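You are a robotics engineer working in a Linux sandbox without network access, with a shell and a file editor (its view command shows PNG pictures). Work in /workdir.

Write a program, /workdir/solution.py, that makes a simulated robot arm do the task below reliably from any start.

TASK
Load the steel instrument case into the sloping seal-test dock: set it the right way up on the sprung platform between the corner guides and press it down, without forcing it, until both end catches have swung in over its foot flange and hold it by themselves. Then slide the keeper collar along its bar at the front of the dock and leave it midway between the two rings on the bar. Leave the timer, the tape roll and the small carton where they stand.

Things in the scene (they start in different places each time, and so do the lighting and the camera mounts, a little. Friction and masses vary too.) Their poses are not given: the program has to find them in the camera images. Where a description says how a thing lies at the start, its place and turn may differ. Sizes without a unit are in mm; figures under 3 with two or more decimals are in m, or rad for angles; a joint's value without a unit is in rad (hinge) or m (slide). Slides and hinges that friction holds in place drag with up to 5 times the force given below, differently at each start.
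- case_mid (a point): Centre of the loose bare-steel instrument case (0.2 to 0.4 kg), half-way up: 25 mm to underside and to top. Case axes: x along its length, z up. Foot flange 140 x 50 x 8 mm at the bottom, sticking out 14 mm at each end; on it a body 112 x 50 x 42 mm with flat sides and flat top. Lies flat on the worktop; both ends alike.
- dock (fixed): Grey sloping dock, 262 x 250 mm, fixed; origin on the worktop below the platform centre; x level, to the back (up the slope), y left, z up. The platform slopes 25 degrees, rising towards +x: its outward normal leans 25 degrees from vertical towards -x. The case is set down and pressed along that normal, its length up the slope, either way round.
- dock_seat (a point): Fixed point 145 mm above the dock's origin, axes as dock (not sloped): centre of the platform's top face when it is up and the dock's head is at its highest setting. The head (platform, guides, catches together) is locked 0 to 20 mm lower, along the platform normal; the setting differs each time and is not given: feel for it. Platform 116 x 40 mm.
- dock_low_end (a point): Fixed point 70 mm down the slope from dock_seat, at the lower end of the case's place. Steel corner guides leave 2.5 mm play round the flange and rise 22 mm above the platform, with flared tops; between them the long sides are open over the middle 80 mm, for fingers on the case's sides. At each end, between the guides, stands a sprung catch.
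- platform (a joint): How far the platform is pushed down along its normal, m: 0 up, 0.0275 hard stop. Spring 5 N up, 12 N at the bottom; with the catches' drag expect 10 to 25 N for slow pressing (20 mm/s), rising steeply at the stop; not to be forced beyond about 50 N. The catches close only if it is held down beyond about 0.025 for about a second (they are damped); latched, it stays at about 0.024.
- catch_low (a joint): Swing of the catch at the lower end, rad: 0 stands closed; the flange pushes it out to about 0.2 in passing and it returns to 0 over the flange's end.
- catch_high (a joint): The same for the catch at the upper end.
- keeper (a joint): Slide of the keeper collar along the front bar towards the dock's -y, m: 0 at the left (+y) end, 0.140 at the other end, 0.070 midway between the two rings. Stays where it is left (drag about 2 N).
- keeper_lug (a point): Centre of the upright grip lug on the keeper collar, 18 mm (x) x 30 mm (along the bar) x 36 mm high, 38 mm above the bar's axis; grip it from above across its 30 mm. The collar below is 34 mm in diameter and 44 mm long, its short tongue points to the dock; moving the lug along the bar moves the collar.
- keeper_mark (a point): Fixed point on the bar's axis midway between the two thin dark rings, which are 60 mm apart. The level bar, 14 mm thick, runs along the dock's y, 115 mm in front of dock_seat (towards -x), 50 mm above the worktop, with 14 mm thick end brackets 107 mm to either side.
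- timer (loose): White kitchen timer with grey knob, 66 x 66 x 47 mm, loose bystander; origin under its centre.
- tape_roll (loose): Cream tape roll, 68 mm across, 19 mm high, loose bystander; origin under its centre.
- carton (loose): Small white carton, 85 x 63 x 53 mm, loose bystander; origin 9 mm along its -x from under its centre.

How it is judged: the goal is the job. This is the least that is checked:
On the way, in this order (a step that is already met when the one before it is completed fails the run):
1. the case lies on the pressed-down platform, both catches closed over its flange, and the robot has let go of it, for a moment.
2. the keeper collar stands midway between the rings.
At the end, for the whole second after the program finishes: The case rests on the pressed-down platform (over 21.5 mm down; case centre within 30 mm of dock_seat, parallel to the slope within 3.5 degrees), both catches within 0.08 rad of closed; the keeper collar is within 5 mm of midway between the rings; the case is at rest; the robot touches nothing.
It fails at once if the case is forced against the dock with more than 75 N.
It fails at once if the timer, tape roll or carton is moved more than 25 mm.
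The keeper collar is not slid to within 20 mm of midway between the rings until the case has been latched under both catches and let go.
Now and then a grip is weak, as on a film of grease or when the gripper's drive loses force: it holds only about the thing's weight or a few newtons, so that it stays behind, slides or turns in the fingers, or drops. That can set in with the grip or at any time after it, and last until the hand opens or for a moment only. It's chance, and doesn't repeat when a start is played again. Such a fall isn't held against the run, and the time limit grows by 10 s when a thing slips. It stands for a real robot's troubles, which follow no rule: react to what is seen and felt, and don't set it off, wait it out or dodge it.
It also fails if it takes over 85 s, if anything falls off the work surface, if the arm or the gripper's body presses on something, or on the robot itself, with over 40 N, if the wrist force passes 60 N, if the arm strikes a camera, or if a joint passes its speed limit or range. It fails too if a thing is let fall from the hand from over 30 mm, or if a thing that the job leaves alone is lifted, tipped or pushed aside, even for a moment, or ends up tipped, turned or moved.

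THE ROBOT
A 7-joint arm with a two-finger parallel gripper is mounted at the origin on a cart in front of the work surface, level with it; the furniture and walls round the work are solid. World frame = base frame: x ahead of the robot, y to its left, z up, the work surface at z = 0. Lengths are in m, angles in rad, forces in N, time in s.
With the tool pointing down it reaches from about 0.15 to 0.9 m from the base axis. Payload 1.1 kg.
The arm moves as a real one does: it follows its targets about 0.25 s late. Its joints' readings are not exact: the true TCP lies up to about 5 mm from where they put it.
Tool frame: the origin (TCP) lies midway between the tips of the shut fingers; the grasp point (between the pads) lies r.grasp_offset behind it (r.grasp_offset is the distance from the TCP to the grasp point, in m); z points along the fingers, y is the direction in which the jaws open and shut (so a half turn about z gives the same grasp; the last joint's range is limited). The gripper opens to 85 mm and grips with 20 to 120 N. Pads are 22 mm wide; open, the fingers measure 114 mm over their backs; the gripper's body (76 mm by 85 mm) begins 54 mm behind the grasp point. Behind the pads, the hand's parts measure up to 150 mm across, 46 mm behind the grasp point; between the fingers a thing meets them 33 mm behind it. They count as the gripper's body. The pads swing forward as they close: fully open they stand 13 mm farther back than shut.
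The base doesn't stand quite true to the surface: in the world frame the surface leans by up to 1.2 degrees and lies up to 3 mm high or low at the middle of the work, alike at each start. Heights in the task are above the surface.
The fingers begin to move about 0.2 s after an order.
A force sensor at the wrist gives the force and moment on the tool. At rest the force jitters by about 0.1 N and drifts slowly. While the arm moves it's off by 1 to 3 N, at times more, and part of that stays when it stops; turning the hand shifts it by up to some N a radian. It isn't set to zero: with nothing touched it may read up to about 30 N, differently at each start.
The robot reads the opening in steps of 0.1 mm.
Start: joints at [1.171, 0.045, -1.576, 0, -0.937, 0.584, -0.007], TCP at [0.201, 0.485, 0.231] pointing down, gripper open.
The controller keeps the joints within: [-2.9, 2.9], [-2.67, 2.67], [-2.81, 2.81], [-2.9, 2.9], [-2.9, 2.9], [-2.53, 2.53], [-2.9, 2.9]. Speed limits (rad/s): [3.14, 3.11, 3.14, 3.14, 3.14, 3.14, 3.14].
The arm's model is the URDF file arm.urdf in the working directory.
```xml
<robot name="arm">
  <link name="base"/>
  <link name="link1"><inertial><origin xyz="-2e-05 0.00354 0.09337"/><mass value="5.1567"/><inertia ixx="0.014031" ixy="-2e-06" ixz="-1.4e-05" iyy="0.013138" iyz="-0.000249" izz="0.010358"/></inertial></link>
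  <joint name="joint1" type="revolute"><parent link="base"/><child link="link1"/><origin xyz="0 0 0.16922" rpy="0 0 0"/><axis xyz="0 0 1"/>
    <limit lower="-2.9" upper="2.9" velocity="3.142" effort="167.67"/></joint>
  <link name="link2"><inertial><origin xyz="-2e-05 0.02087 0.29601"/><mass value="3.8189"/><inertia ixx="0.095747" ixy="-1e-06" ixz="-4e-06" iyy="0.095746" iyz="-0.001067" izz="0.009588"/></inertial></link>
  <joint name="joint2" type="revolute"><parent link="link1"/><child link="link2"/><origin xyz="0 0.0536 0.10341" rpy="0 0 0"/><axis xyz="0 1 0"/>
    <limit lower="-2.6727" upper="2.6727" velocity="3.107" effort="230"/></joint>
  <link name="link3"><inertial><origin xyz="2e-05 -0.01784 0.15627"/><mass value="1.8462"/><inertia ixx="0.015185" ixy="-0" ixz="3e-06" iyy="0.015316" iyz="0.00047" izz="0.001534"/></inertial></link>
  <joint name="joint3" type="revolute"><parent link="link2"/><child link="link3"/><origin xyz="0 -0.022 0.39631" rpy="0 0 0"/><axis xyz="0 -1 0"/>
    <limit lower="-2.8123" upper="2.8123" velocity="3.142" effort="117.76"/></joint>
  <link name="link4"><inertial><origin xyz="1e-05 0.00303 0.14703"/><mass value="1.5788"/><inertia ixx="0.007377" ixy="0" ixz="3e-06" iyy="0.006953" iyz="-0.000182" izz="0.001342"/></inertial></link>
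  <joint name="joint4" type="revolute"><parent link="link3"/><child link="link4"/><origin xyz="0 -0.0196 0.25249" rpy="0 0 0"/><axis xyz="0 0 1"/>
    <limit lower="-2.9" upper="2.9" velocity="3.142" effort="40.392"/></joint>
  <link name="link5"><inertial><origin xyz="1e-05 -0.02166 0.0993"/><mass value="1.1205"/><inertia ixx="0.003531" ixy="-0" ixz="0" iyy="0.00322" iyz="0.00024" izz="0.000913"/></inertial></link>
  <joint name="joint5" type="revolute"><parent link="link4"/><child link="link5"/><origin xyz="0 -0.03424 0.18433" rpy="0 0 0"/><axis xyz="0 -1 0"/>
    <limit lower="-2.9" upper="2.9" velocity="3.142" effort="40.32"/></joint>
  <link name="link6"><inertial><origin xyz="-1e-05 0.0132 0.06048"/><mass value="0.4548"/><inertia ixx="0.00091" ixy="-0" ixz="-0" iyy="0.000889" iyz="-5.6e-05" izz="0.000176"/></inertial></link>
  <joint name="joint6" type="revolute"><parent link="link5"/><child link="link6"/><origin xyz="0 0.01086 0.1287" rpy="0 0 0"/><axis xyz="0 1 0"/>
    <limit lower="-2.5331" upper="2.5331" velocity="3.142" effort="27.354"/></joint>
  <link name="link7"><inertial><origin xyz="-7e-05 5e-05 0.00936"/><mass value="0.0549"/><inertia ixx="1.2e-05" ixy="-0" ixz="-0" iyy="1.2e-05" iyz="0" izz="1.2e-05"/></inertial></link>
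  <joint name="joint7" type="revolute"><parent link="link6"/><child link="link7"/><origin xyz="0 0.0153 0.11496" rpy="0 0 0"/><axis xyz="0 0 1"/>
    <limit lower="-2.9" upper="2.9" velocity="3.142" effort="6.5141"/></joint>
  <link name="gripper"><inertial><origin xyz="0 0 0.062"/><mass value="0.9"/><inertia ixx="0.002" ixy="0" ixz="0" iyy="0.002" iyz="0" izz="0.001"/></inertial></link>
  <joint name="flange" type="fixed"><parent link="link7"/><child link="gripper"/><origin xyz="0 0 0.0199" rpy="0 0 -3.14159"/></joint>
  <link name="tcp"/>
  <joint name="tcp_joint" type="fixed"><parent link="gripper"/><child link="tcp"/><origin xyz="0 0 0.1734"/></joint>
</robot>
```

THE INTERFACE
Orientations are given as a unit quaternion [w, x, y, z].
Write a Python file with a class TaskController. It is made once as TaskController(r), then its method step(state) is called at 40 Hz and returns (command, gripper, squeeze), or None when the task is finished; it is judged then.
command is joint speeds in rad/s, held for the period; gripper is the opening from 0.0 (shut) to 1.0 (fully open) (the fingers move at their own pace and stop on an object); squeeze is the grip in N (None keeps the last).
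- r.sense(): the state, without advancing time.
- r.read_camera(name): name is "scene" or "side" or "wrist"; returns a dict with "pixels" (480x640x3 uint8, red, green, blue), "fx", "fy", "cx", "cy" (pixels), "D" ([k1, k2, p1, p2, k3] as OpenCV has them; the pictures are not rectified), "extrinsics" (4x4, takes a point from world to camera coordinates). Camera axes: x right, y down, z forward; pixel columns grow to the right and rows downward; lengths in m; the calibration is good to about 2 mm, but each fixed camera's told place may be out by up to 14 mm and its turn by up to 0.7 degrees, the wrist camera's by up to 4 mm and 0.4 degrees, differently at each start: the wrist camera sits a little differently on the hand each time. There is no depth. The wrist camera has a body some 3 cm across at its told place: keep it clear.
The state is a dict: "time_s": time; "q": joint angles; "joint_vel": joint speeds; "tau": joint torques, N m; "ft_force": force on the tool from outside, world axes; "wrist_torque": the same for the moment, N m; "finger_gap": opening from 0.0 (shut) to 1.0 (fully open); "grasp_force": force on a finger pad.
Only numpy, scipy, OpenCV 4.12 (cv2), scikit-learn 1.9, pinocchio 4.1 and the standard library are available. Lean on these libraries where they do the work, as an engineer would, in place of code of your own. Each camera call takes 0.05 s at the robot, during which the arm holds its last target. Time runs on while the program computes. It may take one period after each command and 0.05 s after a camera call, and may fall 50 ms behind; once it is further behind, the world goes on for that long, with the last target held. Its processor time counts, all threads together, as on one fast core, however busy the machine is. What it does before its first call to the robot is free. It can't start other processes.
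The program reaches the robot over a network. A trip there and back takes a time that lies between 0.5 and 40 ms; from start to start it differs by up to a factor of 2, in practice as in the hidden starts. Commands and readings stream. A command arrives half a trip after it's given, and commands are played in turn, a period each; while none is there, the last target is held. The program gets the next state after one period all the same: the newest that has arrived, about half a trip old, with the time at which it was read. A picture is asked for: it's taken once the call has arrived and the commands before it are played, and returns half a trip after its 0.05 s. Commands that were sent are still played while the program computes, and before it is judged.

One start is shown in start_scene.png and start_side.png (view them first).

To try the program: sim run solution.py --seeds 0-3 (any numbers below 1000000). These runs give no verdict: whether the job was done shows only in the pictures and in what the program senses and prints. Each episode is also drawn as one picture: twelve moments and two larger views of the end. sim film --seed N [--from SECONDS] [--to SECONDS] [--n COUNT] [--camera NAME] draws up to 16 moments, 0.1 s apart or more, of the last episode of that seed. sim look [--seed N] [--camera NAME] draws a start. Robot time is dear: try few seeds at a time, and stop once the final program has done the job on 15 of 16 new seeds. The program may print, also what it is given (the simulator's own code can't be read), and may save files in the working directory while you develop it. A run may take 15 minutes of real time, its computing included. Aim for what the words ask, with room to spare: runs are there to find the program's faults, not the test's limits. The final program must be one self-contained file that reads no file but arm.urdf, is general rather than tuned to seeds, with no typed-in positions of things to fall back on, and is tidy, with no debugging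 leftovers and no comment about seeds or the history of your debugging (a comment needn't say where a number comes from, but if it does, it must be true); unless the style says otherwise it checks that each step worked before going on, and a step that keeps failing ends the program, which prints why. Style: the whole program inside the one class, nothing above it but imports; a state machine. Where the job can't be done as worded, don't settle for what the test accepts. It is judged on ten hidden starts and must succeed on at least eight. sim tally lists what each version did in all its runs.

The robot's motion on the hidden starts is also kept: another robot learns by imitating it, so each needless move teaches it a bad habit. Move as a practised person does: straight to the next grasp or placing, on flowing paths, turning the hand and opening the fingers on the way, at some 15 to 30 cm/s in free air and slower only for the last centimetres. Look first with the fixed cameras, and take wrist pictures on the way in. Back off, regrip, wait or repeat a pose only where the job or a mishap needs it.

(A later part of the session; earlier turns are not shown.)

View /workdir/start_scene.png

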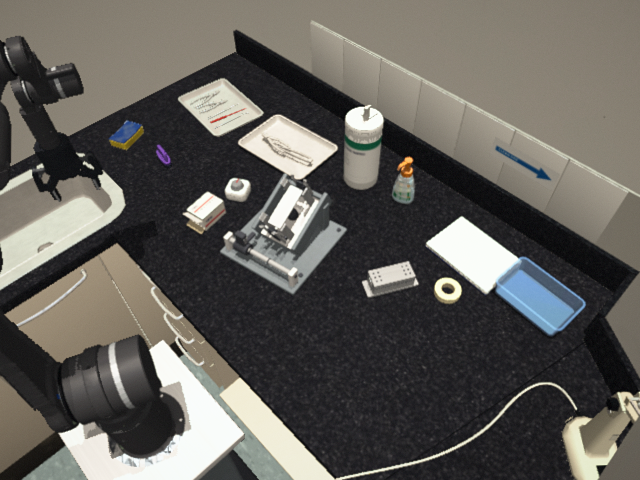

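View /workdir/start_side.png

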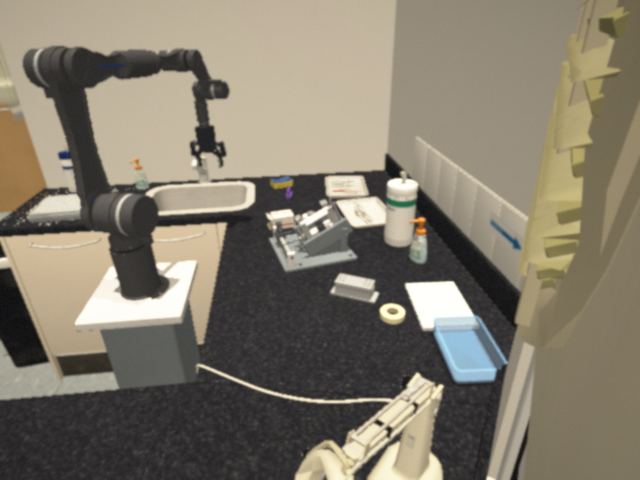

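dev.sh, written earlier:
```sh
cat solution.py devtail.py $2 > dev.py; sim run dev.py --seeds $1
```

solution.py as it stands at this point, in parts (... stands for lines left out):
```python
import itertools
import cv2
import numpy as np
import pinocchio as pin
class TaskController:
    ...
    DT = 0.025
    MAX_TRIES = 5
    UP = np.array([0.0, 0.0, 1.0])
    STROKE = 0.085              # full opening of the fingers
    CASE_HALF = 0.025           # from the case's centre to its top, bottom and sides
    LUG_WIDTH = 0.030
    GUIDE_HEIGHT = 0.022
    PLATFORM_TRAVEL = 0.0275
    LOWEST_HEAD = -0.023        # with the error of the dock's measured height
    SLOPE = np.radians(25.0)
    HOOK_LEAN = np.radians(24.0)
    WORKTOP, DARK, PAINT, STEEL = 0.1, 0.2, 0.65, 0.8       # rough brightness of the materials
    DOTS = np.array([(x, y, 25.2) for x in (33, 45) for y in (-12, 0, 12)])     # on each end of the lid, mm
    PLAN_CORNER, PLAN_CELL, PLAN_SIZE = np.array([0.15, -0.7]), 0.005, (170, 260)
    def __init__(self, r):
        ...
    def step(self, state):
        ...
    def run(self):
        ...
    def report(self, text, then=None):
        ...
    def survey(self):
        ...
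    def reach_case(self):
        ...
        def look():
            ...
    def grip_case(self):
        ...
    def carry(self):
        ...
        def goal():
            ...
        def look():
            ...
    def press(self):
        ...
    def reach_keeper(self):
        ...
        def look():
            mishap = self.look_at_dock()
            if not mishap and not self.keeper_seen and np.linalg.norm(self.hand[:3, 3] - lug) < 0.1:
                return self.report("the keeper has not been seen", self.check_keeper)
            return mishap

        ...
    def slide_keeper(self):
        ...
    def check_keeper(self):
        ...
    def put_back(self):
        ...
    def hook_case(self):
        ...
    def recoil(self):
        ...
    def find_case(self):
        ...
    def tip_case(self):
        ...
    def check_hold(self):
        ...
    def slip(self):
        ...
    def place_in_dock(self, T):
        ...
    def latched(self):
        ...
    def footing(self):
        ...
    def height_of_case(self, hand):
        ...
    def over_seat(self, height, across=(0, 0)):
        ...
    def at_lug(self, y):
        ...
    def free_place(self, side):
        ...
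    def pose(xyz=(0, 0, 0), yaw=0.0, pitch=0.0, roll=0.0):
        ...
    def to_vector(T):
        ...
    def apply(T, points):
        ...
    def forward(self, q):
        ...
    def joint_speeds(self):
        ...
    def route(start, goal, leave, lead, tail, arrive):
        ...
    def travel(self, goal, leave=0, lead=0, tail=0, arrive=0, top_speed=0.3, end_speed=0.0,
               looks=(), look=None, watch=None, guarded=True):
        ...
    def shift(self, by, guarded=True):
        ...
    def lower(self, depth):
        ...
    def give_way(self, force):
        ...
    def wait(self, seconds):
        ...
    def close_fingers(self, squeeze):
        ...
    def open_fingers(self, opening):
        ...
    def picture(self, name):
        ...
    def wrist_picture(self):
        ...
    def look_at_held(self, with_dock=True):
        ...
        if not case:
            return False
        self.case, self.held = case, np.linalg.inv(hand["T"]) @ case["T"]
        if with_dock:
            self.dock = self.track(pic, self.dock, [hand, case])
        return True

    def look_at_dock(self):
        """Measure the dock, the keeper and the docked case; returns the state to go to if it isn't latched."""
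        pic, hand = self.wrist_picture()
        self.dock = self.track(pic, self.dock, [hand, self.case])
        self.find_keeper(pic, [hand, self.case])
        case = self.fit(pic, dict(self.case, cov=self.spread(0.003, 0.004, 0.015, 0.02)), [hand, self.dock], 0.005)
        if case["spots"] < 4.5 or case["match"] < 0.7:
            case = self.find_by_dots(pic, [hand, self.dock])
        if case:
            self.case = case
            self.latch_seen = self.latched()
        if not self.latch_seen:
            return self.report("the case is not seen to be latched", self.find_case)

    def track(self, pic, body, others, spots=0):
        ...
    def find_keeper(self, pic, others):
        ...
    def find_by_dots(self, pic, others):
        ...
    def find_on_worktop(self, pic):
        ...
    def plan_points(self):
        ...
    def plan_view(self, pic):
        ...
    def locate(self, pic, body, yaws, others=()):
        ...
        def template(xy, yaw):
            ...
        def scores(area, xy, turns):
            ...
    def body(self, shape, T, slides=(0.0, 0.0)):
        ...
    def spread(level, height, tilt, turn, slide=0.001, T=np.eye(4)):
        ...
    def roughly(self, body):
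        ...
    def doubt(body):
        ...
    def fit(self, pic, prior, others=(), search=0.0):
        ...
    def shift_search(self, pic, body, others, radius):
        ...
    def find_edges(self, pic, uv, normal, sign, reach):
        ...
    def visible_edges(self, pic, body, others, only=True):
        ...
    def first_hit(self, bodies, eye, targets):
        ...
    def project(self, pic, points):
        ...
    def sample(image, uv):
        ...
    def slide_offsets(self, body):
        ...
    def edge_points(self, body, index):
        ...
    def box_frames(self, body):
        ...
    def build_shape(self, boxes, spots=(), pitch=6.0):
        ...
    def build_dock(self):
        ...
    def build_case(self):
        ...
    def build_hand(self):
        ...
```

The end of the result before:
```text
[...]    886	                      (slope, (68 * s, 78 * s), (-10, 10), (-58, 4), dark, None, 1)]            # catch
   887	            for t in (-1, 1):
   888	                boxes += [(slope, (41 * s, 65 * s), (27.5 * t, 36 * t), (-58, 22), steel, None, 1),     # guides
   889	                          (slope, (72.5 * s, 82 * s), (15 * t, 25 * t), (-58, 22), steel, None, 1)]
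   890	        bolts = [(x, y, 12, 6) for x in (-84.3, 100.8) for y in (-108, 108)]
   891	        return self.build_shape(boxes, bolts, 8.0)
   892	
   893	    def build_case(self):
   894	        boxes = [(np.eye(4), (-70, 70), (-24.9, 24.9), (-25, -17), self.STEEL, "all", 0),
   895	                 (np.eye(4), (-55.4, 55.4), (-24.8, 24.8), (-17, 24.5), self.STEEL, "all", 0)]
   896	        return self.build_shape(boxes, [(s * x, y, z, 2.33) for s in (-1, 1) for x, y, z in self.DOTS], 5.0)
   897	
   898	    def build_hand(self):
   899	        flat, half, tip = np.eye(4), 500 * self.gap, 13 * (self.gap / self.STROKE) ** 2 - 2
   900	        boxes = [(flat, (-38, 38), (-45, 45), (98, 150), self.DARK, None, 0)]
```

```bash
cd /workdir && python - <<'E'
s=open('solution.py').read()
s=s.replace('''            mishap = self.look_at_dock()
            if not mishap and not self.keeper_seen and np.linalg.norm(self.hand[:3, 3] - lug) < 0.1:
''','''            last_look = np.linalg.norm(self.hand[:3, 3] - lug) < 0.1
            mishap = self.look_at_dock(insist=last_look)
            if not mishap and last_look and not self.keeper_seen:
''')
s=s.replace('''    def look_at_dock(self):
        """Measure the dock, the keeper and the docked case; returns the state to go to if it isn't latched."""
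''','''    def look_at_dock(self, insist=True):
        """Measure the dock, the keeper and the docked case; returns the state to go to if that isn't latched.

        Unless told to insist, it lets a picture pass in which the case cannot be made out.
        """
''')
s=s.replace('''[hand, self.dock], 0.005)
        if case["spots"] < 4.5 or case["match"] < 0.7:
''','''[hand, self.dock], 0.005)
        if case["spots"] < 3.5 or case["match"] < 0.55:
''')
s=s.replace('''        if not self.latch_seen:
            return self.report("the case is not seen''','''        if not self.latch_seen and (case or insist):
            return self.report("the case is not seen''')
open('solution.py','w').write(s)
E
sed -n 666,695p solution.py; tail -8 solution.py; awk 'length>120' solution.py; cat dev.sh; bash dev.sh 15-15; bash dev.sh 2-2
```

```text
        shape, eye, cell = body["shape"], pic["eye"], self.PLAN_CELL
        signs = np.array(list(itertools.product((-1, 1), repeat=3)))
        corners = np.array([self.apply(F, signs * half) for F, half in zip(self.box_frames(body), shape["halves"])])
        n = int((np.linalg.norm(corners, axis=2).max() * 1.3 + 0.03) / cell)
        plan = cv2.copyMakeBorder(self.plan_view(pic), n, n, n, n, cv2.BORDER_CONSTANT, value=0.5)

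        def template(xy, yaw):
            p = self.apply(self.pose((*xy, 0), np.radians(yaw)), corners)
            cast = eye[:2] + (p[..., :2] - eye[:2]) * eye[2] / (eye[2] - np.maximum(p[..., 2:], 0))
            inside = np.zeros((2 * n + 1, 2 * n + 1), np.uint8)
            for hull in (((cast - xy) / cell + n) * 16).astype(np.int32):
                cv2.fillConvexPoly(inside, cv2.convexHull(hull), 1, shift=4)
            rim = cv2.dilate(inside, np.ones((7, 7))) - inside
            return (inside / inside.sum() - rim / rim.sum()).astype(np.float32)

        def scores(area, xy, turns):
            maps = np.array([cv2.matchTemplate(area, template(xy, turn), cv2.TM_CCORR) for turn in turns])
            return maps.max(0), turns[maps.argmax(0)]

        forward = pic["extrinsics"][2, :3]
        score, yaw = scores(plan, eye[:2] - forward[:2] * eye[2] / forward[2], yaws)
        found = []
        for _ in range(3):
            peak = np.unravel_index(score.argmax(), score.shape)
            row, col = np.clip(peak, 5, np.array(score.shape) - 6)
            near, turn = scores(plan[row - 5:row + 2 * n + 6, col - 5:col + 2 * n + 6],
                                self.PLAN_CORNER + cell * np.array([col, row]), yaw[peak] + np.arange(-12, 13, 4))
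            i, j = np.unravel_index(near.argmax(), near.shape)
            place = self.pose((*(self.PLAN_CORNER + cell * np.array([col + j - 5, row + i - 5])), 0),
                              np.radians(turn[i, j]))

    def build_hand(self):
        flat, half, tip = np.eye(4), 500 * self.gap, 13 * (self.gap / self.STROKE) ** 2 - 2
        boxes = [(flat, (-38, 38), (-45, 45), (98, 150), self.DARK, None, 0)]
        for s in (-1, 1):
            boxes += [(flat, (-13, 13), (half * s, (half + 14) * s), (tip, 66), self.DARK, None, 0),
                      (flat, (-17, 17), ((half - 5) * s, 78 * s), (64, 120), self.DARK, None, 0)]
        return self.build_shape(boxes)
cat solution.py devtail.py $2 > dev.py; sim run dev.py --seeds $1
seed 15: ran (18.96 s)
  peaks (forces smoothed over 0.04 s; joint_speed as a share of its limit): {'wrist_N': 26.32, 'joint_speed': 0.45}
  printed:
    head -5.6 keeper 58.6 dock [ 0.594  0.177  0.007 -0.318 -0.005  0.016]
     17.6 s  done: case latched, keeper seen -0.9 mm off
    log 34391
seed 15 drawn, picture: /workdir/pics/film_25_15.png
1 run
seed 2: ran (20.75 s)
  peaks (forces smoothed over 0.04 s; joint_speed as a share of its limit): {'wrist_N': 29.39, 'joint_speed': 0.34}
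  printed:
    head -5.6 keeper 57.5 dock [ 0.602  0.052  0.003 -0.14   0.004  0.015]
      8.3 s  a catch does not give way
    head -5.6 keeper 57.5 dock [ 0.602  0.052  0.003 -0.14   0.004  0.015]
     19.4 s  done: case latched, keeper seen -0.6 mm off
    log 44334
seed 2 drawn, picture: /workdir/pics/film_26_2.png
1 run
```

```bash
cd /workdir && grep -n "insist" solution.py; grep -n -i "seed\|debug\|print(" solution.py; python -m pyflakes solution.py 2>&1 | head; head -8 solution.py
```

View /workdir/pics/film_26_2.png

```text
244:            mishap = self.look_at_dock(insist=last_look)
564:    def look_at_dock(self, insist=True):
567:        Unless told to insist, it lets a picture pass in which the case cannot be made out.
578:        if not self.latch_seen and (case or insist):
83:        print(f"{self.state['time_s']:5.1f} s  {text}")
import itertools

import cv2
import numpy as np
import pinocchio as pin


class TaskController:
```

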